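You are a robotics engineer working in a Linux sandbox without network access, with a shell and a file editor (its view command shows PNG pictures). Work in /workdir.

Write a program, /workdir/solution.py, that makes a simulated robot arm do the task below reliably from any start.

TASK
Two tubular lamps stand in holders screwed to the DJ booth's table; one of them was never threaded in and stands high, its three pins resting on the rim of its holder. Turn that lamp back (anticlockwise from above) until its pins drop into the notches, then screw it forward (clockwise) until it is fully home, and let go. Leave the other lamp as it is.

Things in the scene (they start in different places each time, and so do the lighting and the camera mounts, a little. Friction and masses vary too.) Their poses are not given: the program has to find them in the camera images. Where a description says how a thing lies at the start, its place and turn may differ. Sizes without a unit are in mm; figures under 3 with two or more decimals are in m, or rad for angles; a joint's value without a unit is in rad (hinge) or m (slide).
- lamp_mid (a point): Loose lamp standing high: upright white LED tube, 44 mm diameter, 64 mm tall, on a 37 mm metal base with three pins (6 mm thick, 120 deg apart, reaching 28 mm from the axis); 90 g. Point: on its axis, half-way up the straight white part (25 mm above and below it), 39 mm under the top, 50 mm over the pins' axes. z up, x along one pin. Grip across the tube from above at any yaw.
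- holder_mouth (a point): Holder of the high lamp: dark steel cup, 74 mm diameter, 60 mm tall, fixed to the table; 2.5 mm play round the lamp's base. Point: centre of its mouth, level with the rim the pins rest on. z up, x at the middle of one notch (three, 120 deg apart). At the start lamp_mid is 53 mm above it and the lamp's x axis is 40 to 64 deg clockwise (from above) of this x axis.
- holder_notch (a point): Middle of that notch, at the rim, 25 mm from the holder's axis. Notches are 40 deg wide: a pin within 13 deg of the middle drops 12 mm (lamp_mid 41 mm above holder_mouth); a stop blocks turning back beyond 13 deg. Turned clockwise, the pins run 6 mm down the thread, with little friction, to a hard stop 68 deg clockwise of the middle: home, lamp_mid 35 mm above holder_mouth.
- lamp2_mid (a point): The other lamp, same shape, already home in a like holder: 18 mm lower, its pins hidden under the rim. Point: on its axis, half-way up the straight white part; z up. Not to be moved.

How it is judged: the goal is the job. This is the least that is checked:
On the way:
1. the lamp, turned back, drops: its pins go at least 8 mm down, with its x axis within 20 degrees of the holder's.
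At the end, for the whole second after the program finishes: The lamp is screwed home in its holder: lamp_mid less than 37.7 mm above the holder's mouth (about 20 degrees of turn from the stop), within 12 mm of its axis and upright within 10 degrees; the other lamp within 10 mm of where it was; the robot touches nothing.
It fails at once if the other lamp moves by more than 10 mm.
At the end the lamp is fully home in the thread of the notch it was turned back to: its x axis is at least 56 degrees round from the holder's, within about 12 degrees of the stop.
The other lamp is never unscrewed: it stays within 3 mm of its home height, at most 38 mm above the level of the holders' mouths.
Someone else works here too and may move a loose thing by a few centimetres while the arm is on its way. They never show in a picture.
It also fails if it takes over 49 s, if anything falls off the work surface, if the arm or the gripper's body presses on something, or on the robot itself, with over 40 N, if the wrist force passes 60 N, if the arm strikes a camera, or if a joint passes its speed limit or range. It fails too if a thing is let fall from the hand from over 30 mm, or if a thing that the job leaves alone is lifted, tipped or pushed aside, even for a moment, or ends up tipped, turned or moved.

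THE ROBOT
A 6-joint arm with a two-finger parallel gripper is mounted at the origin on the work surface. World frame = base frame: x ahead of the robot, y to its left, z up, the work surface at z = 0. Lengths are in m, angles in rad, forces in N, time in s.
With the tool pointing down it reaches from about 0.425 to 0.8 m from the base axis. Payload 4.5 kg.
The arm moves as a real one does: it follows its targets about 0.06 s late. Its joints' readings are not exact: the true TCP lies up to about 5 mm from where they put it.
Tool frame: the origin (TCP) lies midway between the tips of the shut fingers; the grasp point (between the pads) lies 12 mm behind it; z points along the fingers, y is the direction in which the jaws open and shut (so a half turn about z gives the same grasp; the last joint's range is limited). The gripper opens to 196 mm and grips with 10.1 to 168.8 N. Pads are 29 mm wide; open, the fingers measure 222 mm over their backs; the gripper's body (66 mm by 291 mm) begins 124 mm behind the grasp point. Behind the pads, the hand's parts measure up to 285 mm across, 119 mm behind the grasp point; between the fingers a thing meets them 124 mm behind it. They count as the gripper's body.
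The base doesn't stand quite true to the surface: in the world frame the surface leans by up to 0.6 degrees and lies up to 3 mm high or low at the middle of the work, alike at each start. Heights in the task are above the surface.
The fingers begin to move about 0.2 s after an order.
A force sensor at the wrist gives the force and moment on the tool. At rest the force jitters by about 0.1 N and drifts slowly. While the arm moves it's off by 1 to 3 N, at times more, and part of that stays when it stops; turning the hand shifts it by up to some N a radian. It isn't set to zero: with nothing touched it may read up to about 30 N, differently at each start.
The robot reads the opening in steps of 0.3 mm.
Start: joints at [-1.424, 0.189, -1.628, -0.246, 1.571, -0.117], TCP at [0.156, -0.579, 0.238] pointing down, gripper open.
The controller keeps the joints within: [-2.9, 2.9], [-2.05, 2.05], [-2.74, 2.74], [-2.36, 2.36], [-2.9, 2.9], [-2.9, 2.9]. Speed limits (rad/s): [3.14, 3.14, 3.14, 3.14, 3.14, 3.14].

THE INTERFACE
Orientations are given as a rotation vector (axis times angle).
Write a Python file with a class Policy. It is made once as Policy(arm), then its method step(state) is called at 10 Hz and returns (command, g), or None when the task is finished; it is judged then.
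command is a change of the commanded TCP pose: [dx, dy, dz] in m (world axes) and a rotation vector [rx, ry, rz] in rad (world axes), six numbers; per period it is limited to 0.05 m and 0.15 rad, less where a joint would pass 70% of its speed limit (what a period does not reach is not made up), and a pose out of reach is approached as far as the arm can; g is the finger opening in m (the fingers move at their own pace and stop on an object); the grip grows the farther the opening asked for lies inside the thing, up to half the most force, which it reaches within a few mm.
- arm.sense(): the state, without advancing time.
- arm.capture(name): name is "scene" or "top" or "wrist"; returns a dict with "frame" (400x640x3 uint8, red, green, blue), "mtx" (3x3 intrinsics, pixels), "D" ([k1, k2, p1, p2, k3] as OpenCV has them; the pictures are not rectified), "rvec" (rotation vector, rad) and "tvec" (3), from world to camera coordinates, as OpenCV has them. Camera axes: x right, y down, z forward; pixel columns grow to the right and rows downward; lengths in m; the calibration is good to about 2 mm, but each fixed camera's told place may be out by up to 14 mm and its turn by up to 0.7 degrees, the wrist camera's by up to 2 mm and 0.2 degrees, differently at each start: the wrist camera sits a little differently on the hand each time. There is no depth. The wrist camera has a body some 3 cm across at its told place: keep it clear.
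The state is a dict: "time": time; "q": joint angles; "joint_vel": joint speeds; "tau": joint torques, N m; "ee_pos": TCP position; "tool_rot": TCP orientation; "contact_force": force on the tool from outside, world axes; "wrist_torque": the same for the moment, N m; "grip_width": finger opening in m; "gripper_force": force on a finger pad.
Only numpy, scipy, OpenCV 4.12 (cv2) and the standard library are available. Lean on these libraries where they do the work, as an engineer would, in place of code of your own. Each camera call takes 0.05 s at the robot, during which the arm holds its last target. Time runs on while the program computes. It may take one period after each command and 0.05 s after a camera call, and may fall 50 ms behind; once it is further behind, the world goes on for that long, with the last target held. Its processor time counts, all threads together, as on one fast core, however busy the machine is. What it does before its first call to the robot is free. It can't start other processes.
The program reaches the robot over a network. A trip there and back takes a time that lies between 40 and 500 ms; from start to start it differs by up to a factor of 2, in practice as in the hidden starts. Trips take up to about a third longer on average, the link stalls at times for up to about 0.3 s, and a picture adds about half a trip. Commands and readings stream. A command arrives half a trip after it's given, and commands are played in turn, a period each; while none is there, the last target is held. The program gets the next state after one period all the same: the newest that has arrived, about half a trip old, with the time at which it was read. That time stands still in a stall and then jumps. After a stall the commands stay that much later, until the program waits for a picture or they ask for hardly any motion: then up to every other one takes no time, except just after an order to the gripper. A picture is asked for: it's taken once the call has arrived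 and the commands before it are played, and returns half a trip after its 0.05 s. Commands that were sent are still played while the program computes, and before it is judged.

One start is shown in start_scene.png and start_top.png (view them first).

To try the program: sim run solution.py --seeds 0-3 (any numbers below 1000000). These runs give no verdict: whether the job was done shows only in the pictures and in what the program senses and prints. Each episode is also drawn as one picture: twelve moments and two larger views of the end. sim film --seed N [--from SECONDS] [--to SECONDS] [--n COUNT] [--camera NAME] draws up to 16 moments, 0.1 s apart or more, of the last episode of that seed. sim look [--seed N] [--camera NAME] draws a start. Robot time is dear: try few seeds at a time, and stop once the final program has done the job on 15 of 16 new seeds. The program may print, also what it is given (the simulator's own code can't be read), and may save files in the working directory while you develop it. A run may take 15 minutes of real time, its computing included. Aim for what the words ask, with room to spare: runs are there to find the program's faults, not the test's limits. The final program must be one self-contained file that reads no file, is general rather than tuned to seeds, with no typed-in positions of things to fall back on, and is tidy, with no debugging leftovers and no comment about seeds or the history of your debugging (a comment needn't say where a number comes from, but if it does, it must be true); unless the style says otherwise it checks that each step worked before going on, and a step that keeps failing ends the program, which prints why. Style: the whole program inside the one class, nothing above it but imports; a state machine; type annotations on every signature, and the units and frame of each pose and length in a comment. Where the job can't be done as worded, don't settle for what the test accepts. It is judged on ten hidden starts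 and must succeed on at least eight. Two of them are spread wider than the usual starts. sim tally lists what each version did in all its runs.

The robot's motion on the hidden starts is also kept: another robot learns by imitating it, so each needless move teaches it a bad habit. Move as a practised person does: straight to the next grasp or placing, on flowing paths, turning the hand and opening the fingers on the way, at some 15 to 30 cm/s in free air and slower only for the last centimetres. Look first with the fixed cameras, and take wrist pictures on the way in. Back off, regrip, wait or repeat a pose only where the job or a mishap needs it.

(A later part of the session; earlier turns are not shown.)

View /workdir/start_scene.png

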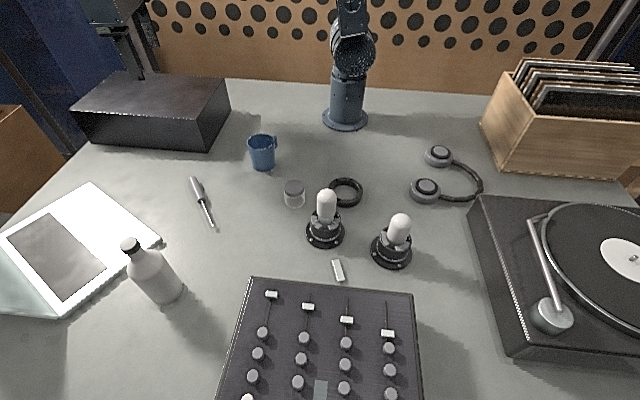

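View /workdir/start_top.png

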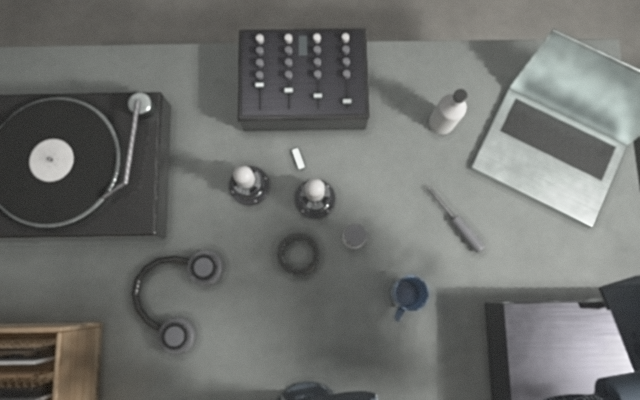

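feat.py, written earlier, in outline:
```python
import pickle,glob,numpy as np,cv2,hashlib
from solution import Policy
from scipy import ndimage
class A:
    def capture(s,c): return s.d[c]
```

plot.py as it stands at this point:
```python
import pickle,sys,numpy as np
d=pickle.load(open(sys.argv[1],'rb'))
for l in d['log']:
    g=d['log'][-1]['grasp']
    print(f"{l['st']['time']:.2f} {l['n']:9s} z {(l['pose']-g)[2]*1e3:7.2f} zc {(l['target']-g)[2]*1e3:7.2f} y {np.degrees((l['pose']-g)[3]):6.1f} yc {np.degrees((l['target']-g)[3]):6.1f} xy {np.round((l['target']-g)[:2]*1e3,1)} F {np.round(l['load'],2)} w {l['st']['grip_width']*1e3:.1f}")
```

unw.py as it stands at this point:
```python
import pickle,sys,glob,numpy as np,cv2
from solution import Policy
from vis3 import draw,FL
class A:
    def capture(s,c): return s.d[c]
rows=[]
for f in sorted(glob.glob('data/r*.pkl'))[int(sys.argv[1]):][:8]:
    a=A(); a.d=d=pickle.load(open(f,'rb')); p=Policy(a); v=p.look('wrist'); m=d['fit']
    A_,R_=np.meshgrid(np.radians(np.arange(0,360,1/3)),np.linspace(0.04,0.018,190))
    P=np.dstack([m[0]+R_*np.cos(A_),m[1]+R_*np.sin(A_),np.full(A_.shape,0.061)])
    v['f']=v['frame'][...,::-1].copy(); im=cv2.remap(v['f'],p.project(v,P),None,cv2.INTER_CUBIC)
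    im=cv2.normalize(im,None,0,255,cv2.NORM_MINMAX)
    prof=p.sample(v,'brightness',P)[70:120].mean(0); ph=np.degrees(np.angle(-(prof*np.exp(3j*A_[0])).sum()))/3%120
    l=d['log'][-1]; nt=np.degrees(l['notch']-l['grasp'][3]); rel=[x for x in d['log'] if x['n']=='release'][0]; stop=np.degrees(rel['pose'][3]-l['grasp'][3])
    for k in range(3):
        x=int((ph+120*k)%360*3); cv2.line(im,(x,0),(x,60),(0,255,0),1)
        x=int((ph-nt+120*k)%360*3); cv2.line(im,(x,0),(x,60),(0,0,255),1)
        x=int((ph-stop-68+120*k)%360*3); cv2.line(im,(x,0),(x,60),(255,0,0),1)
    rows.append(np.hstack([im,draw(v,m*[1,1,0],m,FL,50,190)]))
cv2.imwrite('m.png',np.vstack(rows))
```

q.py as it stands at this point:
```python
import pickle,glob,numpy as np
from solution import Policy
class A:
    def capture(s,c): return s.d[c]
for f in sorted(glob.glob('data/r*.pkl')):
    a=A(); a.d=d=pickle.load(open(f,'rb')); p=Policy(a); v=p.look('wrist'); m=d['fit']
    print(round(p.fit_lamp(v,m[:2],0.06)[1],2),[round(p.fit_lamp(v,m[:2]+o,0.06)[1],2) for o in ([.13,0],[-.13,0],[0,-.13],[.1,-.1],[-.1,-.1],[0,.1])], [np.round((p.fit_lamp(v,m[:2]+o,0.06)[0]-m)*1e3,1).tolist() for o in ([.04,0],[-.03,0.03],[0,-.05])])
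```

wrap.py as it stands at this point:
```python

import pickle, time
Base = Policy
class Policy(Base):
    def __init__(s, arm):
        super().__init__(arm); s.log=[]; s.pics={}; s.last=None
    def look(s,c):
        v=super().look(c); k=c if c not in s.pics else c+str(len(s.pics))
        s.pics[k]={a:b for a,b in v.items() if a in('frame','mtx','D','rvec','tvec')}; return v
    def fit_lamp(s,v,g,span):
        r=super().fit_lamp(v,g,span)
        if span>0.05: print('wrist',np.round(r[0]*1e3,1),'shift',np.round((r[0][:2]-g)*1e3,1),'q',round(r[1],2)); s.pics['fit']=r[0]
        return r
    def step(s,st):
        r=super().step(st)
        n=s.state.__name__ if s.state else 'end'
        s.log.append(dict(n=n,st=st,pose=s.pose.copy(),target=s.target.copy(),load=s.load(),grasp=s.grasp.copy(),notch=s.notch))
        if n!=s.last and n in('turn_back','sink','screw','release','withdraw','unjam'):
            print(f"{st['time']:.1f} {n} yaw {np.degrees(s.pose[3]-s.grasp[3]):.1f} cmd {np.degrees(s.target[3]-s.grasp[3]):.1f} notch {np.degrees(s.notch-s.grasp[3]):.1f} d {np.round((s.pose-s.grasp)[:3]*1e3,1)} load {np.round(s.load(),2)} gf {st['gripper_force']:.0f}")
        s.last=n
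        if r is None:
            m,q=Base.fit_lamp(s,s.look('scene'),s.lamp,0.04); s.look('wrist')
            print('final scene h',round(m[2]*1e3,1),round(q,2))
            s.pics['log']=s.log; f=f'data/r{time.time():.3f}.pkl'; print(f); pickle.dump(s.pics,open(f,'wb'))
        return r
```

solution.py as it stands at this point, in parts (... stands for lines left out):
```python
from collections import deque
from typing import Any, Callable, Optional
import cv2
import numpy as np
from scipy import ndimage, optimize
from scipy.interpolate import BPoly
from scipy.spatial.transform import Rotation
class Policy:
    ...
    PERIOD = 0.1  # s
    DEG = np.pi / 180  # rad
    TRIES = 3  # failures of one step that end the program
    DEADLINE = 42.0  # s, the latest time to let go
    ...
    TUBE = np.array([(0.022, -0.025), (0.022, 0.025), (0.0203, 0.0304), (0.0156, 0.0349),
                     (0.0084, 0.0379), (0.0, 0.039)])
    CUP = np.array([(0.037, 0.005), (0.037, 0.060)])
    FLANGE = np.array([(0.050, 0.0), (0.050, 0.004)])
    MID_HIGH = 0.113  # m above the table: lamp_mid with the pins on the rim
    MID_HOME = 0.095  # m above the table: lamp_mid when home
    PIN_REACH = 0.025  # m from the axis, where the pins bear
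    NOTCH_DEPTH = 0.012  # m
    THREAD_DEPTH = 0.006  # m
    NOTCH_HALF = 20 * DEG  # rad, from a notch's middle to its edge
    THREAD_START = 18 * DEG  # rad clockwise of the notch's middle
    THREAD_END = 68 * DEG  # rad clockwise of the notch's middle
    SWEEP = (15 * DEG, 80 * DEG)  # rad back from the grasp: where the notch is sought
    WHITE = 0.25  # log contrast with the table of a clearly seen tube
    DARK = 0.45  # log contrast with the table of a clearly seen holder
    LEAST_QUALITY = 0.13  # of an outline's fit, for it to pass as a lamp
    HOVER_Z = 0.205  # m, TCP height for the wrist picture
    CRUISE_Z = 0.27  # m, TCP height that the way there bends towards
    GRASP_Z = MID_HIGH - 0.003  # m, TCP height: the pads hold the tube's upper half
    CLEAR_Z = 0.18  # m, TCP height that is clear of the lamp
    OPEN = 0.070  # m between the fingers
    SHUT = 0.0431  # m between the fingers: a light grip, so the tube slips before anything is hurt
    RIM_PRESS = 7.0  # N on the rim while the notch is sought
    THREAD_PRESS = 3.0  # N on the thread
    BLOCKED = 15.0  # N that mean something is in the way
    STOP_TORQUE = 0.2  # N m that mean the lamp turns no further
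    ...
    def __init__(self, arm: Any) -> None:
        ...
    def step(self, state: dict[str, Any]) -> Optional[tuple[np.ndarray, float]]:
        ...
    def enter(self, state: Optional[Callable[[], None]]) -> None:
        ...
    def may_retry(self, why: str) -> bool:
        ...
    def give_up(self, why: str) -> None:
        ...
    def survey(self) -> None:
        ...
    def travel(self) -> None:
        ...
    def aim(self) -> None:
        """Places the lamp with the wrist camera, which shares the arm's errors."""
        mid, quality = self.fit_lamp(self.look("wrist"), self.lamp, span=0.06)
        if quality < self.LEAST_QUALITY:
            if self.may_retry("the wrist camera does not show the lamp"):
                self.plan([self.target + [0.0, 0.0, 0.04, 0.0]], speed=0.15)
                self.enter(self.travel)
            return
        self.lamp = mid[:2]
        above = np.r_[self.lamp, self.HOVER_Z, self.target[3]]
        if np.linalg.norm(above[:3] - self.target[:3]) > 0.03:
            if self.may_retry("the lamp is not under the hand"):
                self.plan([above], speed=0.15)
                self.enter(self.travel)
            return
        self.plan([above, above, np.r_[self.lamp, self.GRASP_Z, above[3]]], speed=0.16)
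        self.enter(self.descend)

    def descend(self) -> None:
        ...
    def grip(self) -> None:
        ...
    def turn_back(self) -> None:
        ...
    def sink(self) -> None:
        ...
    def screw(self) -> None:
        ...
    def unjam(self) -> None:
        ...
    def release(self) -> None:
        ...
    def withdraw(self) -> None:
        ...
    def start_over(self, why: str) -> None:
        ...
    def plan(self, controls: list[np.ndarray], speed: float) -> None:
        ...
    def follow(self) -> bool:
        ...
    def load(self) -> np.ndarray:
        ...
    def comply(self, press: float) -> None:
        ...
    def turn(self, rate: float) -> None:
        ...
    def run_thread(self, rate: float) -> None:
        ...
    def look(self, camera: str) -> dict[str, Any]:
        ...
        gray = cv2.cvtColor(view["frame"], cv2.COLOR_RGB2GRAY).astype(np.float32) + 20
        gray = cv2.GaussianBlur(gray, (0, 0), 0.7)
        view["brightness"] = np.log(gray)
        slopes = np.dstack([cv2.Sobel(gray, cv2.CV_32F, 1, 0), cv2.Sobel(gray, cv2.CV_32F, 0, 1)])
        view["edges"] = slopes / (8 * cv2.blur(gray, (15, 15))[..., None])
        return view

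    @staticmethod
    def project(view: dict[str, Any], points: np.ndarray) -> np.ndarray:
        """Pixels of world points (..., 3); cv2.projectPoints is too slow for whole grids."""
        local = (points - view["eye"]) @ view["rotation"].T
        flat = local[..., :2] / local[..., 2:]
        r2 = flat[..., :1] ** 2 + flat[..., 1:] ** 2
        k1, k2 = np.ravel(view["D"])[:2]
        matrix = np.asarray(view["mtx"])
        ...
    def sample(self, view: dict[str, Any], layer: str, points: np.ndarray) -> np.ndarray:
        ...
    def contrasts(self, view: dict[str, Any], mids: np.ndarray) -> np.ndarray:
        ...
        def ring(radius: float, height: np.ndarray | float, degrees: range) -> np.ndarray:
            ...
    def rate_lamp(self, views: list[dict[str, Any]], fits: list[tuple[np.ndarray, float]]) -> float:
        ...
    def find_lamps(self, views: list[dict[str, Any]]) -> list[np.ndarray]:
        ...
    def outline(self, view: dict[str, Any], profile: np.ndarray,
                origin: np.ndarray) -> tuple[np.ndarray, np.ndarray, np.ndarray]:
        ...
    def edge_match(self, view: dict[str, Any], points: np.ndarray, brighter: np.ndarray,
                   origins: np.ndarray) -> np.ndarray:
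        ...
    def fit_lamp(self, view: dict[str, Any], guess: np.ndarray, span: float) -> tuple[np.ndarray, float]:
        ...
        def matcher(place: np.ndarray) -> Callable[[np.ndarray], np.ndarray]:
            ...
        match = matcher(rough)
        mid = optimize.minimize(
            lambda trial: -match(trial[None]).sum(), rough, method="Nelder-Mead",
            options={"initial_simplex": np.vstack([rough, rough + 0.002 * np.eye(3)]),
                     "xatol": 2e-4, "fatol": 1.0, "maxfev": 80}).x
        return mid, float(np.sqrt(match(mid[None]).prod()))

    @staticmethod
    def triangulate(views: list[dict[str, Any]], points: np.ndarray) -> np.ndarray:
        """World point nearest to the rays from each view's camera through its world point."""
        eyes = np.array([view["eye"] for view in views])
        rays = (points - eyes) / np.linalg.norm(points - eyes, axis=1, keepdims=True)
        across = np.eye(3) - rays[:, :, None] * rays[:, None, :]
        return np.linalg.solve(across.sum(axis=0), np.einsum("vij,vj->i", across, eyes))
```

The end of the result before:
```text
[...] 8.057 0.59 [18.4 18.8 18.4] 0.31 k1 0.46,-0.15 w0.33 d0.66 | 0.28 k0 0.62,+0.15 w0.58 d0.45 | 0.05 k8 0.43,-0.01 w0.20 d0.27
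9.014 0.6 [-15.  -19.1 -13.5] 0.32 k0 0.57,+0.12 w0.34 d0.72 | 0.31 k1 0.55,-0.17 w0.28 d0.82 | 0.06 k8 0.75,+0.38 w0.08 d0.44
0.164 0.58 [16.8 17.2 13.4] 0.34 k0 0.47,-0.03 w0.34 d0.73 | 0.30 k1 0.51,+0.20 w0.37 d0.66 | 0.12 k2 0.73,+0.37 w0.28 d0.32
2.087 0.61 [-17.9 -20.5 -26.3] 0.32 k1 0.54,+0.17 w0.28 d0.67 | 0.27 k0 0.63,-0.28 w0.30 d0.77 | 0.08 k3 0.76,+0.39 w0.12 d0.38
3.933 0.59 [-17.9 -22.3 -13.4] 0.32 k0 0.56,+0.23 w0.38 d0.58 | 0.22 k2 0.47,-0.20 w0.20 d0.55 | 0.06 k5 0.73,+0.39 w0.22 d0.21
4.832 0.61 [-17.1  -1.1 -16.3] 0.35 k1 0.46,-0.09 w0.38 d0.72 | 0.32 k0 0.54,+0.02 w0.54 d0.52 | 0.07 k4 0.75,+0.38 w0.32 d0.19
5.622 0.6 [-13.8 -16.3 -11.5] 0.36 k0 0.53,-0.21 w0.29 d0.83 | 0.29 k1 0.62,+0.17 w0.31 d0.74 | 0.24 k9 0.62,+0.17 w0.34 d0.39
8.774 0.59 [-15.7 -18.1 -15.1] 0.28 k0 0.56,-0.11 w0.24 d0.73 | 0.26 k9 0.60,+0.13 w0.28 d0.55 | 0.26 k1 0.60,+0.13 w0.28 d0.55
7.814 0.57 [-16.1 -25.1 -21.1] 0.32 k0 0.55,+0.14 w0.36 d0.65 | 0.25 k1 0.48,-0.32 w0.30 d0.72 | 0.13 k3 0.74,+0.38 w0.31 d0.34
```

```bash
cd /workdir; cat > fg.py <<'E'
import pickle,glob,numpy as np,cv2
from solution import Policy
from scipy.spatial.transform import Rotation as R
from feat import A
ims=[]
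for f in sorted(glob.glob('data/r*.pkl')):
    a=A(); a.d=d=pickle.load(open(f,'rb')); p=Policy(a); v=p.look('wrist')
    l=[x for x in d['log'] if x['n']=='descend'][0]; Rt=R.from_rotvec(l['st']['tool_rot']).as_matrix(); w=l['st']['grip_width']
    print(np.round(Rt.T@(v['eye']-l['target'][:3])*1e3,1),end=' ')
    tcp=v['eye']-Rt@[0.0695,0.0036,-0.2442]
    o=np.arange(-0.006,0.006,0.0001); out=[]
    im=cv2.resize(v['frame'][170:270,235:395,::-1],None,fx=4,fy=4,interpolation=cv2.INTER_CUBIC)
    for sg in(1,-1):
        P=np.array([[x,sg*w/2,0] for x in np.linspace(-0.011,0.011,12)])@Rt.T
        s=p.edge_match(v,P,np.tile([-sg,0.],(12,1)),tcp+o[:,None]*Rt[:,1]); out+=[o[s.argmax()]*1e3,s.max()]
        for q in p.project(v,P+tcp): cv2.circle(im,(int((q[0]-235+.5)*4),int((q[1]-170+.5)*4)),1,(0,0,255),-1)
    r=[x for x in d['log'] if x['n']=='release'][0]
    print(np.round(out,2),round((out[0]+out[2])/2,2),np.round(r['load'][:2],1)); ims.append(im)
cv2.imwrite('m.png',np.vstack([np.hstack(ims[:3]),np.hstack(ims[3:6])]))
E
python3 fg.py
```

View /workdir/m.png

```text
[  70.2    3.4 -245.3] [3.3  0.43 2.   0.33] 2.65 [ 8.2 -0.4]
[  68.9    3.5 -245.4] [1.2  0.23 0.3  0.26] 0.75 [-0.4  1.4]
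[  69.6    3.8 -244.9] [3.2  0.41 2.1  0.21] 2.65 [9.  0.8]
[  68.8    3.4 -245. ] [ 2.9   0.35 -4.9   0.09] -1.0 [7.6 1.4]
[  69.5    3.7 -244.9] [3.2  0.43 1.9  0.34] 2.55 [ 8.9 -0.3]
[  69.6    3.8 -245. ] [ 0.8   0.32 -0.6   0.06] 0.1 [-1.8  0.4]
[  70.5    3.6 -244.9] [2.5  0.4  1.2  0.34] 1.85 [ 0.3 -0.2]
```

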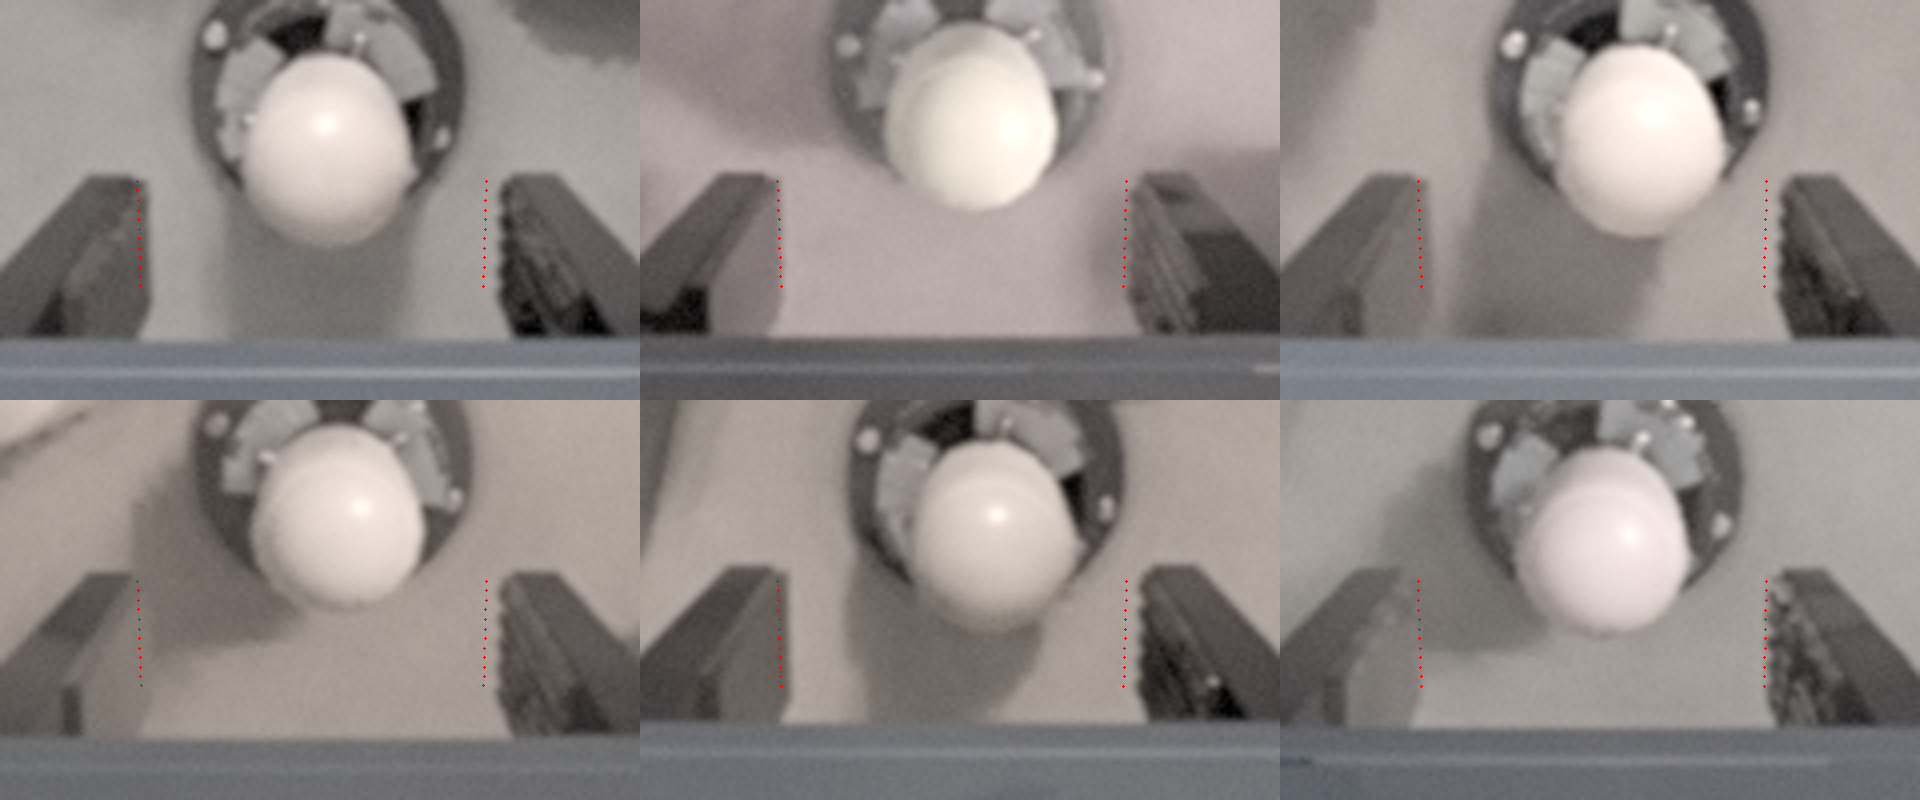

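```bash
cd /workdir; python3 - <<'E'
s=open('solution.py').read()
s=s.replace("""        mid, quality = self.fit_lamp(self.look("wrist"), self.lamp, span=0.06)
""","""        view = self.look("wrist")
        mid, quality = self.fit_lamp(view, self.lamp, span=0.06)
""")
s=s.replace("""        self.lamp = mid[:2]
""","""        self.lamp = mid[:2] - self.camera_error(view)
""")
s=s.replace("""    @staticmethod
    def triangulate""",'''    def camera_error(self, view: dict[str, Any]) -> np.ndarray:
        """World (x, y), along the jaws, by which the wrist view misplaces the fingertips."""
        yaw = self.target[3]
        tool_x = np.array([np.cos(yaw), np.sin(yaw), 0.0])
        tool_y = np.array([np.sin(yaw), -np.cos(yaw), 0.0])
        half_gap = self.reading["grip_width"] / 2 + 0.0006  # m, between the tips' inner edges
        spine = np.tile(np.linspace(-0.011, 0.011, 12), 2)[:, None] * tool_x
        edges = spine + np.repeat([half_gap, -half_gap], 12)[:, None] * tool_y
        inward = self.project(view, self.target[:3] + spine) - self.project(view, self.target[:3] + edges)
        inward /= np.linalg.norm(inward, axis=1, keepdims=True)
        shifts = np.arange(-0.005, 0.005, 0.0001)[:, None] * tool_y
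        match = self.edge_match(view, edges, inward, self.target[:3] + shifts)
        return shifts[match.argmax(), :2] if match.max() > self.LEAST_QUALITY else np.zeros(2)

    @staticmethod
    def triangulate''')
open('solution.py','w').write(s)
s=open('wrap.py').read()
s=s.replace("    def step(s,st):","    def camera_error(s,v):\n        e=super().camera_error(v); print('camerr',np.round(e*1e3,1)); return e\n    def step(s,st):")
open('wrap.py','w').write(s)
E
cat solution.py wrap.py > dev.py; sim run dev.py --seeds 20,21,22,23 | grep -v drawn
```

```text
seed 20: ran (11.78 s, 0.28 s of it while the program computed)
  peaks (forces smoothed over 0.04 s; joint_speed as a share of its limit): {'wrist_N': 11.14, 'joint_speed': 0.27}
  printed:
    wrist [ 481.  -299.8  105.1] shift [-2.4 11.8] q 0.3
    camerr [-2.3 -0.6]
    4.2 turn_back yaw 0.0 cmd 1.2 notch 20.0 d [0. 0. 0.] load [ 0.36 -0.05  0.68  0.  ] gf 11
    6.0 sink yaw 50.0 cmd 53.1 notch 61.8 d [ 0.1  0.1 -1.7] load [-0.84 -0.6  -0.79  0.14] gf 21
    6.6 screw yaw 57.0 cmd 56.4 notch 61.8 d [  0.5  -0.5 -12.1] load [-2.73 -0.08  7.67  0.15] gf 21
    8.9 release yaw -10.9 cmd -12.7 notch 61.8 d [ -0.1  -0.4 -17.5] load [-4.04  0.84  5.94  0.82] gf 21
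    9.3 withdraw yaw -12.7 cmd -12.7 notch 61.8 d [ -0.4   0.4 -18.2] load [ 0.53  0.24 -0.09 -0.04] gf 0
    The lamp is home.
    final scene h 96.1 0.35
    data/r1799223008.641.pkl
seed 21: ran (12.03 s, 0.3 s of it while the program computed)
  peaks (forces smoothed over 0.04 s; joint_speed as a share of its limit): {'wrist_N': 7.05, 'joint_speed': 0.27}
  printed:
    wrist [581.4 117.4  95.6] shift [-9.9 -3.8] q 0.26
    camerr [-3.3 -0.9]
    5.5 turn_back yaw 0.0 cmd 1.2 notch 20.0 d [0. 0. 0.] load [-0.28  0.03  1.04 -0.01] gf 14
    6.6 sink yaw 28.0 cmd 30.7 notch 39.7 d [-0.3 -0.1 -1.5] load [-0.54  0.1  -0.48 -0.04] gf 21
    7.2 screw yaw 34.9 cmd 34.3 notch 39.7 d [  0.3  -0.  -12.1] load [-0.79 -0.09  4.44 -0.1 ] gf 21
    9.1 release yaw -26.9 cmd -29.1 notch 39.7 d [  0.3  -0.1 -17.5] load [ 0.11 -0.22  5.87  0.54] gf 21
    9.5 withdraw yaw -29.2 cmd -29.1 notch 39.7 d [ -0.4  -0.1 -18.5] load [ 0.14 -0.03 -0.23  0.02] gf 0
    The lamp is home.
    final scene h 95.3 0.3
    data/r1799223008.669.pkl
seed 22: ran (13.09 s, 0.33 s of it while the program computed)
  peaks (forces smoothed over 0.04 s; joint_speed as a share of its limit): {'wrist_N': 17.71, 'joint_speed': 0.27}
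  printed:
    wrist [615.8   9.4 109.3] shift [6.9 1.1] q 0.24
    camerr [-3.5 -0.9]
    5.5 turn_back yaw 0.0 cmd 1.2 notch 20.0 d [0. 0. 0.] load [-0.1  -0.25  1.17 -0.  ] gf 17
    7.1 sink yaw 42.0 cmd 51.2 notch 55.9 d [-0.  -0.1 -1.3] load [-0.2  -0.71 -0.58  0.04] gf 21
    8.0 screw yaw 51.8 cmd 50.7 notch 55.9 d [ -0.2  -0.  -10.4] load [-0.05 -0.07 -0.99  0.09] gf 21
    10.2 release yaw -14.4 cmd -17.3 notch 55.9 d [ -0.   -0.  -17.7] load [-10.3    0.02  13.88   0.52] gf 22
    10.6 withdraw yaw -17.2 cmd -17.3 notch 55.9 d [ -0.7  -0.2 -18.2] load [-0.1  -0.42 -0.36  0.01] gf 0
    The lamp is home.
    final scene h 97.3 0.19
    data/r1799223009.494.pkl
seed 23: ran (13.92 s, 0.33 s of it while the program computed)
  peaks (forces smoothed over 0.04 s; joint_speed as a share of its limit): {'wrist_N': 12.29, 'joint_speed': 0.27}
  printed:
    wrist [514.8 104.5 106.1] shift [-3.7  5.6] q 0.28
    camerr [-3.3 -0.9]
    5.3 turn_back yaw 0.0 cmd 1.2 notch 20.0 d [0. 0. 0.] load [-0.35  0.1   0.98  0.  ] gf 14
    7.5 sink yaw 53.3 cmd 58.7 notch 65.2 d [-0.5 -0.2 -1.6] load [-0.29  0.62 -1.32  0.14] gf 21
    8.2 screw yaw 60.9 cmd 60.0 notch 65.2 d [-0.3 -0.1 -9.2] load [-0.93 -0.15 -0.64  0.11] gf 21
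    10.6 release yaw -4.8 cmd -9.3 notch 65.2 d [ -0.7   0.  -17.5] load [ 4.9  -0.16  3.11  0.58] gf 21
    11.2 withdraw yaw -9.4 cmd -9.3 notch 65.2 d [ -2.3  -0.3 -19. ] load [-0.02 -0.23 -0.18 -0.07] gf 0
    The lamp is home.
    final scene h 96.6 0.36
    data/r1799223011.165.pkl
4 run
```

```bash
cd /workdir; python3 plot.py data/r1799223009.494.pkl | tail -n +42; python3 plot.py data/r1799223011.165.pkl | tail -n +60 | head -50; python3 unw.py 7
```

View /workdir/m.png

```text
4.69 descend   z   13.44 zc   -0.62 y   -0.0 yc    0.0 xy [-0.1  0.1] F [-0.39 -1.16  0.54  0.01] w 69.9
4.69 grip      z   13.44 zc   -0.62 y   -0.0 yc    0.0 xy [-0.1  0.1] F [0. 0. 0. 0.] w 69.9
4.69 grip      z   13.44 zc   -0.62 y   -0.0 yc    0.0 xy [-0.1  0.1] F [0. 0. 0. 0.] w 69.9
5.05 grip      z    0.44 zc   -0.62 y   -0.0 yc    0.0 xy [-0.1  0.1] F [0. 0. 0. 0.] w 69.9
5.15 grip      z    0.41 zc   -0.62 y   -0.0 yc    0.0 xy [-0.1  0.1] F [0. 0. 0. 0.] w 69.9
5.25 grip      z    0.28 zc   -0.62 y    0.0 yc    0.0 xy [-0.1  0.1] F [0. 0. 0. 0.] w 62.6
5.35 grip      z    0.12 zc   -0.62 y    0.0 yc    0.0 xy [-0.1  0.1] F [ 0.08 -0.09  0.02 -0.  ] w 46.5
5.45 turn_back z    0.00 zc   -0.79 y    0.0 yc    1.2 xy [-0.1  0.1] F [-0.1  -0.25  1.17 -0.  ] w 43.8
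5.55 turn_back z   -0.01 zc   -0.96 y    0.0 yc    3.6 xy [-0.1  0.1] F [-0.31 -0.1   1.55 -0.  ] w 43.5
5.65 turn_back z   -0.02 zc   -1.13 y    0.0 yc    6.8 xy [-0.1  0.1] F [-0.47 -0.24  2.06 -0.  ] w 43.5
5.75 turn_back z   -0.03 zc   -1.30 y    0.1 yc   10.0 xy [-0.1  0.1] F [-0.1  -0.2   2.34 -0.03] w 43.5
5.85 turn_back z   -0.05 zc   -1.47 y    1.5 yc   13.2 xy [-0.1  0.1] F [ 0.09 -0.58  3.07 -0.05] w 43.5
5.95 turn_back z   -0.06 zc   -1.51 y    4.0 yc   16.4 xy [-0.1  0.1] F [ 0.2  -0.1   3.62 -0.04] w 43.5
6.05 turn_back z   -0.07 zc   -1.54 y    7.1 yc   19.6 xy [-0.1  0.1] F [-0.11 -0.09  4.59 -0.05] w 43.5
6.06 turn_back z   -0.08 zc   -1.57 y    7.4 yc   22.8 xy [-0.1  0.1] F [-0.41 -0.27  4.3  -0.04] w 43.5
6.25 turn_back z   -0.10 zc   -1.59 y   13.5 yc   26.0 xy [-0.1  0.1] F [ 0.29  0.02  5.28 -0.05] w 43.5
6.34 turn_back z   -0.10 zc   -1.61 y   16.4 yc   29.2 xy [-0.1  0.1] F [ 0.21 -0.56  5.55 -0.04] w 43.5
6.45 turn_back z   -0.10 zc   -1.62 y   19.9 yc   32.4 xy [-0.1  0.1] F [-0.26 -0.43  5.73 -0.04] w 43.5
6.55 turn_back z   -0.10 zc   -1.64 y   23.1 yc   35.6 xy [-0.1  0.1] F [-0.17 -0.03  5.49 -0.04] w 43.5
6.64 turn_back z   -0.11 zc   -1.66 y   26.0 yc   38.8 xy [-0.1  0.1] F [ 0.44 -0.59  5.67 -0.04] w 43.5
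6.75 turn_back z   -0.11 zc   -1.68 y   29.5 yc   42.0 xy [-0.1  0.1] F [ 0.34 -0.47  5.27 -0.03] w 43.5
6.84 turn_back z   -0.16 zc   -1.71 y   32.4 yc   45.2 xy [-0.1  0.1] F [ 0.95 -0.9   4.31 -0.01] w 43.5
6.95 turn_back z   -0.32 zc   -1.75 y   35.9 yc   48.4 xy [-0.1  0.1] F [1.43 0.05 3.79 0.02] w 43.5
7.05 turn_back z   -0.86 zc   -2.05 y   39.1 yc   50.4 xy [-0.1  0.1] F [-0.83 -1.2   0.79  0.07] w 43.5
7.14 sink      z   -1.35 zc   -4.55 y   42.0 yc   51.2 xy [-0.1  0.1] F [-0.2  -0.71 -0.58  0.04] w 43.5
7.25 sink      z   -1.58 zc   -5.96 y   45.5 yc   51.5 xy [-0.1  0.1] F [ 0.22 -0.41 -1.35  0.04] w 43.5
7.35 sink      z   -1.71 zc   -6.27 y   48.5 yc   51.6 xy [-0.1  0.1] F [-0.01 -0.81 -1.3   0.07] w 43.5
7.45 sink      z   -2.42 zc   -8.05 y   50.4 yc   51.7 xy [-0.1  0.1] F [ 0.01 -0.45 -0.98  0.08] w 43.5
7.55 sink      z   -4.61 zc  -10.55 y   51.2 yc   51.8 xy [-0.1  0.1] F [-0.46 -0.29 -1.52  0.07] w 43.5
7.65 sink      z   -5.99 zc  -12.66 y   51.5 yc   51.8 xy [-0.1  0.1] F [-0.05  0.04 -1.98  0.09] w 43.5
7.74 sink      z   -6.25 zc  -13.41 y   51.6 yc   51.9 xy [-0.1  0.1] F [ 0.1   0.24 -0.73  0.09] w 43.5
7.85 sink      z   -7.90 zc  -13.41 y   51.7 yc   51.9 xy [-0.1  0.1] F [ 0.09 -0.45 -0.87  0.08] w 43.5
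7.95 screw     z  -10.43 zc  -13.46 y   51.8 yc   50.7 xy [-0.1  0.1] F [-0.05 -0.07 -0.99  0.09] w 43.5
8.05 screw     z  -12.06 zc  -13.44 y   51.8 yc   48.3 xy [-0.1  0.1] F [-0.72 -0.14  4.46  0.08] w 43.5
8.15 screw     z  -12.09 zc  -13.40 y   51.7 yc   44.7 xy [-0.1  0.1] F [-1.12 -0.05  5.99  0.11] w 43.5
8.24 screw     z  -12.08 zc  -13.38 y   50.6 yc   39.9 xy [-0.1  0.1] F [-0.22  0.01  5.32  0.11] w 43.5
8.35 screw     z  -12.08 zc  -13.69 y   47.9 yc   35.1 xy [-0.1  0.1] F [-0.16 -0.23  4.38  0.1 ] w 43.5
8.45 screw     z  -12.08 zc  -14.25 y   44.2 yc   30.3 xy [-0.1  0.1] F [-0.38  0.28  4.23  0.1 ] w 43.5
8.55 screw     z  -12.09 zc  -14.81 y   39.5 yc   25.5 xy [-0.1  0.1] F [-0.82 -0.29  4.91  0.07] w 43.5
8.65 screw     z  -12.20 zc  -15.36 y   34.7 yc   20.7 xy [-0.1  0.1] F [0.74 1.29 5.28 0.05] w 43.5
8.75 screw     z  -12.44 zc  -15.88 y   29.9 yc   15.9 xy [-0.1  0.1] F [-0.58 -0.15  7.02  0.07] w 43.5
8.85 screw     z  -12.84 zc  -16.38 y   25.1 yc   11.1 xy [-0.1  0.1] F [-1.25 -0.1   9.73  0.05] w 43.5
8.95 screw     z  -13.12 zc  -16.87 y   20.3 yc    6.3 xy [-0.1  0.1] F [ 0.06 -0.04  9.72  0.03] w 43.5
9.05 screw     z  -13.65 zc  -17.38 y   15.5 yc    1.5 xy [-0.1  0.1] F [-0.95  0.18  9.03  0.  ] w 43.5
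9.15 screw     z  -14.20 zc  -17.80 y   10.7 yc   -2.6 xy [-0.1  0.1] F [-0.3   0.58  8.86 -0.01] w 43.5
9.25 screw     z  -14.91 zc  -18.10 y    5.9 yc   -5.5 xy [-0.1  0.1] F [ 0.35  0.88  6.67 -0.03] w 43.5
9.35 screw     z  -15.48 zc  -18.29 y    1.2 yc   -7.5 xy [-0.1  0.1] F [-0.02 -0.69  6.81 -0.02] w 43.5
9.45 screw     z  -15.94 zc  -18.41 y   -2.7 yc   -8.9 xy [-0.1  0.1] F [ 0.39  0.06  7.2  -0.03] w 43.5
9.55 screw     z  -16.27 zc  -18.54 y   -5.5 yc  -10.3 xy [-0.1  0.1] F [-0.22  0.37  6.63 -0.02] w 43.5
9.65 screw     z  -16.50 zc  -18.66 y   -7.5 yc  -11.7 xy [-0.1  0.1] F [-0.37 -0.22  6.62 -0.03] w 43.5
9.75 screw     z  -16.70 zc  -18.65 y   -8.9 yc  -13.1 xy [-0.2  0.1] F [-2.62 -0.16  8.13  0.02] w 43.5
9.84 screw     z  -16.91 zc  -18.57 y  -10.2 yc  -14.5 xy [-0.3  0.1] F [-4.16  0.24  9.72  0.07] w 43.5
9.95 screw     z  -17.20 zc  -18.48 y  -11.7 yc  -15.9 xy [-0.5  0.2] F [-7.06  0.77 10.75  0.12] w 43.5
10.05 screw     z  -17.45 zc  -18.37 y  -13.1 yc  -17.3 xy [-0.9  0.2] F [-9.41  0.81 12.41  0.19] w 43.5
10.15 release   z  -17.65 zc  -18.37 y  -14.4 yc  -17.3 xy [-0.9  0.2] F [-10.3    0.02  13.88   0.52] w 43.5
10.25 release   z  -17.78 zc  -18.37 y  -15.8 yc  -17.3 xy [-0.9  0.2] F [-8.59 -0.85 15.01  0.78] w 43.5
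10.35 release   z  -17.78 zc  -18.37 y  -16.9 yc  -17.3 xy [-0.9  0.2] F [-6.58 -2.12 12.77  0.9 ] w 43.5
10.45 release   z  -17.79 zc  -18.37 y  -17.0 yc  -17.3 xy [-0.9  0.2] F [-6.46 -2.02 12.99  0.93] w 43.5
10.55 withdraw  z  -18.19 zc  -17.66 y  -17.2 yc  -17.3 xy [-0.9  0.2] F [-0.1  -0.42 -0.36  0.01] w 51.1
10.65 withdraw  z  -18.38 zc  -11.97 y  -17.2 yc  -17.3 xy [-0.9  0.2] F [ 0.2  -0.27  0.03  0.01] w 66.6
10.74 withdraw  z  -18.39 zc    0.48 y  -17.2 yc  -17.3 xy [-0.9  0.2] F [ 0.26 -0.35  0.31  0.01] w 69.6
10.84 withdraw  z  -18.12 zc   17.08 y  -17.2 yc  -17.3 xy [-0.9  0.2] F [-0.54 -0.32 -1.61 -0.  ] w 69.9
10.95 withdraw  z  -11.58 zc   33.94 y  -17.2 yc  -17.3 xy [-0.9  0.2] F [-0.36 -0.22 -2.73  0.01] w 69.9
11.05 withdraw  z    1.59 zc   50.54 y  -17.2 yc  -17.3 xy [-0.9  0.2] F [-0.52  0.06 -2.01  0.01] w 69.9
11.15 withdraw  z   18.39 zc   62.98 y  -17.2 yc  -17.3 xy [-0.9  0.2] F [0.93 0.5  0.07 0.01] w 69.9
11.25 withdraw  z   35.51 zc   68.67 y  -17.2 yc  -17.3 xy [-0.9  0.2] F [ 0.51 -0.39  0.8   0.01] w 69.9
11.35 withdraw  z   51.75 zc   69.38 y  -17.2 yc  -17.3 xy [-0.9  0.2] F [-0.67 -0.09  2.09  0.  ] w 69.9
11.45 end       z   63.80 zc   69.38 y  -17.2 yc  -17.3 xy [-0.9  0.2] F [ 0.1  -0.7   1.09  0.02] w 69.9
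6.55 turn_back z   -0.12 zc   -1.64 y   32.4 yc   38.8 xy [-0.2  0.1] F [-1.58 -1.04  5.49  0.06] w 43.5
6.65 turn_back z   -0.13 zc   -1.64 y   35.6 yc   42.0 xy [-0.2  0.1] F [-2.63 -0.97  6.99  0.07] w 43.5
6.75 turn_back z   -0.16 zc   -1.64 y   38.8 yc   45.2 xy [-0.3  0.1] F [-1.88 -1.67  6.4   0.06] w 43.5
6.85 turn_back z   -0.17 zc   -1.64 y   42.0 yc   48.4 xy [-0.3  0. ] F [-2.18 -1.77  7.    0.06] w 43.5
6.95 turn_back z   -0.21 zc   -1.64 y   45.2 yc   51.6 xy [-0.3 -0. ] F [-2.01 -2.41  7.01  0.05] w 43.5
7.05 turn_back z   -0.43 zc   -1.94 y   48.4 yc   53.6 xy [-0.3 -0. ] F [-0.6   0.46  1.92  0.13] w 43.5
7.06 turn_back z   -0.46 zc   -2.24 y   48.7 yc   54.8 xy [-0.3 -0. ] F [-0.54  0.42  1.62  0.14] w 43.5
7.06 turn_back z   -0.46 zc   -2.24 y   48.7 yc   56.0 xy [-0.3 -0. ] F [-0.54  0.42  1.62  0.14] w 43.5
7.35 turn_back z   -1.14 zc   -2.54 y   51.7 yc   57.2 xy [-0.3 -0. ] F [-0.62  0.05 -0.07  0.12] w 43.5
7.45 sink      z   -1.62 zc   -5.04 y   53.3 yc   58.7 xy [-0.3 -0. ] F [-0.29  0.62 -1.32  0.14] w 43.5
7.55 sink      z   -2.09 zc   -7.21 y   54.6 yc   59.7 xy [-0.3 -0. ] F [-0.23  0.29 -1.41  0.13] w 43.5
7.65 sink      z   -2.05 zc   -7.21 y   55.8 yc   60.3 xy [-0.3 -0. ] F [ 0.32  0.36 -1.15  0.12] w 43.5
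7.75 sink      z   -2.22 zc   -7.55 y   57.1 yc   60.7 xy [-0.3 -0. ] F [-0.2   0.57 -0.5   0.12] w 43.5
7.85 sink      z   -4.24 zc  -10.05 y   58.5 yc   60.9 xy [-0.3 -0. ] F [-0.91  0.15 -1.37  0.13] w 43.5
7.95 sink      z   -6.60 zc  -12.43 y   59.6 yc   61.0 xy [-0.3 -0. ] F [-0.22  0.63 -1.92  0.14] w 43.5
8.05 sink      z   -7.09 zc  -13.34 y   60.2 yc   61.1 xy [-0.3 -0. ] F [-0.24  0.36 -1.21  0.13] w 43.5
8.15 sink      z   -7.20 zc  -13.34 y   60.6 yc   61.1 xy [-0.3 -0. ] F [-1.15 -0.36  0.28  0.13] w 43.5
8.25 screw     z   -9.24 zc  -13.39 y   60.9 yc   60.0 xy [-0.3 -0. ] F [-0.93 -0.15 -0.64  0.11] w 43.5
8.34 screw     z  -11.56 zc  -13.44 y   61.0 yc   57.6 xy [-0.3 -0. ] F [-0.68  0.26 -1.01  0.13] w 43.5
8.45 screw     z  -12.07 zc  -13.35 y   61.1 yc   54.1 xy [-0.5 -0.1] F [-5.67 -2.53 10.21  0.08] w 43.5
8.55 screw     z  -12.07 zc  -13.26 y   61.1 yc   49.3 xy [-0.7 -0.2] F [-6.12 -2.37 10.13  0.1 ] w 43.5
8.64 screw     z  -12.07 zc  -13.51 y   60.3 yc   44.5 xy [-0.9 -0.2] F [-5.98 -0.79  9.67  0.22] w 43.5
8.75 screw     z  -12.08 zc  -14.01 y   58.0 yc   39.7 xy [-1.1 -0.2] F [-5.71 -0.73  9.28  0.22] w 43.5
8.85 screw     z  -12.12 zc  -14.50 y   54.7 yc   34.9 xy [-1.3 -0.2] F [-6.37  0.16  9.65  0.24] w 43.5
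8.95 screw     z  -12.18 zc  -14.98 y   50.2 yc   30.1 xy [-1.4 -0.2] F [-4.19 -0.36 11.28  0.23] w 43.5
9.05 screw     z  -12.24 zc  -15.46 y   45.4 yc   25.3 xy [-1.5 -0.2] F [-3.83  0.74 10.6   0.22] w 43.5
9.15 screw     z  -12.44 zc  -15.98 y   40.6 yc   20.5 xy [-1.5 -0.2] F [-1.37  0.62  7.72  0.2 ] w 43.5
9.25 screw     z  -12.71 zc  -16.54 y   35.8 yc   15.7 xy [-1.5 -0.2] F [1.04 0.6  4.29 0.12] w 43.5
9.35 screw     z  -13.05 zc  -17.07 y   31.0 yc   10.9 xy [-1.5 -0.2] F [0.23 1.17 7.16 0.14] w 43.5
9.45 screw     z  -13.57 zc  -17.53 y   26.2 yc    6.8 xy [-1.5 -0.2] F [0.54 0.2  5.96 0.1 ] w 43.5
9.55 screw     z  -14.18 zc  -17.85 y   21.4 yc    3.9 xy [-1.5 -0.2] F [-0.08  0.31  5.39  0.09] w 43.5
9.65 screw     z  -14.90 zc  -18.09 y   16.6 yc    1.9 xy [-1.5 -0.2] F [-0.22 -0.05  2.83  0.07] w 43.5
9.74 screw     z  -15.48 zc  -18.24 y   12.2 yc    0.5 xy [-1.5 -0.2] F [-0.56  0.87  4.47  0.05] w 43.5
9.85 screw     z  -16.02 zc  -18.39 y    7.6 yc   -0.9 xy [-1.5 -0.2] F [0.27 0.12 4.44 0.02] w 43.5
9.95 screw     z  -16.38 zc  -18.54 y    4.5 yc   -2.3 xy [-1.5 -0.2] F [-0.45  0.34  4.5   0.  ] w 43.5
10.05 screw     z  -16.63 zc  -18.58 y    2.3 yc   -3.7 xy [-1.5 -0.2] F [ 0.09 -0.25  4.43 -0.  ] w 43.5
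10.15 screw     z  -16.85 zc  -18.55 y    0.8 yc   -5.1 xy [-1.5 -0.2] F [ 0.38  0.32  5.41 -0.02] w 43.5
10.25 screw     z  -17.07 zc  -18.53 y   -0.6 yc   -6.5 xy [-1.5 -0.2] F [ 0.87 -0.14  5.44 -0.04] w 43.5
10.35 screw     z  -17.27 zc  -18.51 y   -2.0 yc   -7.9 xy [-1.5 -0.2] F [ 0.59 -0.76  4.61 -0.04] w 43.5
10.45 screw     z  -17.43 zc  -18.49 y   -3.4 yc   -9.3 xy [-1.5 -0.2] F [ 2.51 -0.    3.98  0.09] w 43.5
10.55 release   z  -17.47 zc  -18.49 y   -4.8 yc   -9.3 xy [-1.5 -0.2] F [ 4.9  -0.16  3.11  0.58] w 43.5
10.64 release   z  -17.50 zc  -18.49 y   -6.1 yc   -9.3 xy [-1.5 -0.2] F [5.28 1.16 1.94 0.84] w 43.5
10.75 release   z  -17.50 zc  -18.49 y   -7.6 yc   -9.3 xy [-1.5 -0.2] F [4.09 2.38 4.65 0.91] w 43.5
10.85 release   z  -17.48 zc  -18.49 y   -9.0 yc   -9.3 xy [-1.5 -0.2] F [4.73 3.74 6.06 0.8 ] w 43.5
10.95 release   z  -17.47 zc  -18.49 y   -9.2 yc   -9.3 xy [-1.5 -0.2] F [5.21 3.23 6.11 0.94] w 43.5
11.05 release   z  -18.08 zc  -18.49 y   -9.4 yc   -9.3 xy [-1.5 -0.2] F [-0.07 -0.15 -0.13 -0.07] w 47.3
11.15 withdraw  z  -18.95 zc  -17.78 y   -9.4 yc   -9.3 xy [-1.5 -0.2] F [-0.02 -0.23 -0.18 -0.07] w 64.5
11.25 withdraw  z  -18.96 zc  -12.08 y   -9.4 yc   -9.3 xy [-1.5 -0.2] F [ 0.16 -0.22  0.1  -0.06] w 69.4
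11.34 withdraw  z  -18.96 zc    0.39 y   -9.4 yc   -9.3 xy [-1.5 -0.2] F [-0.02 -0.23  0.2  -0.06] w 69.9
11.45 withdraw  z  -18.96 zc   17.03 y   -9.3 yc   -9.3 xy [-1.5 -0.2] F [ 0.4  -0.11  0.15 -0.07] w 69.9
```

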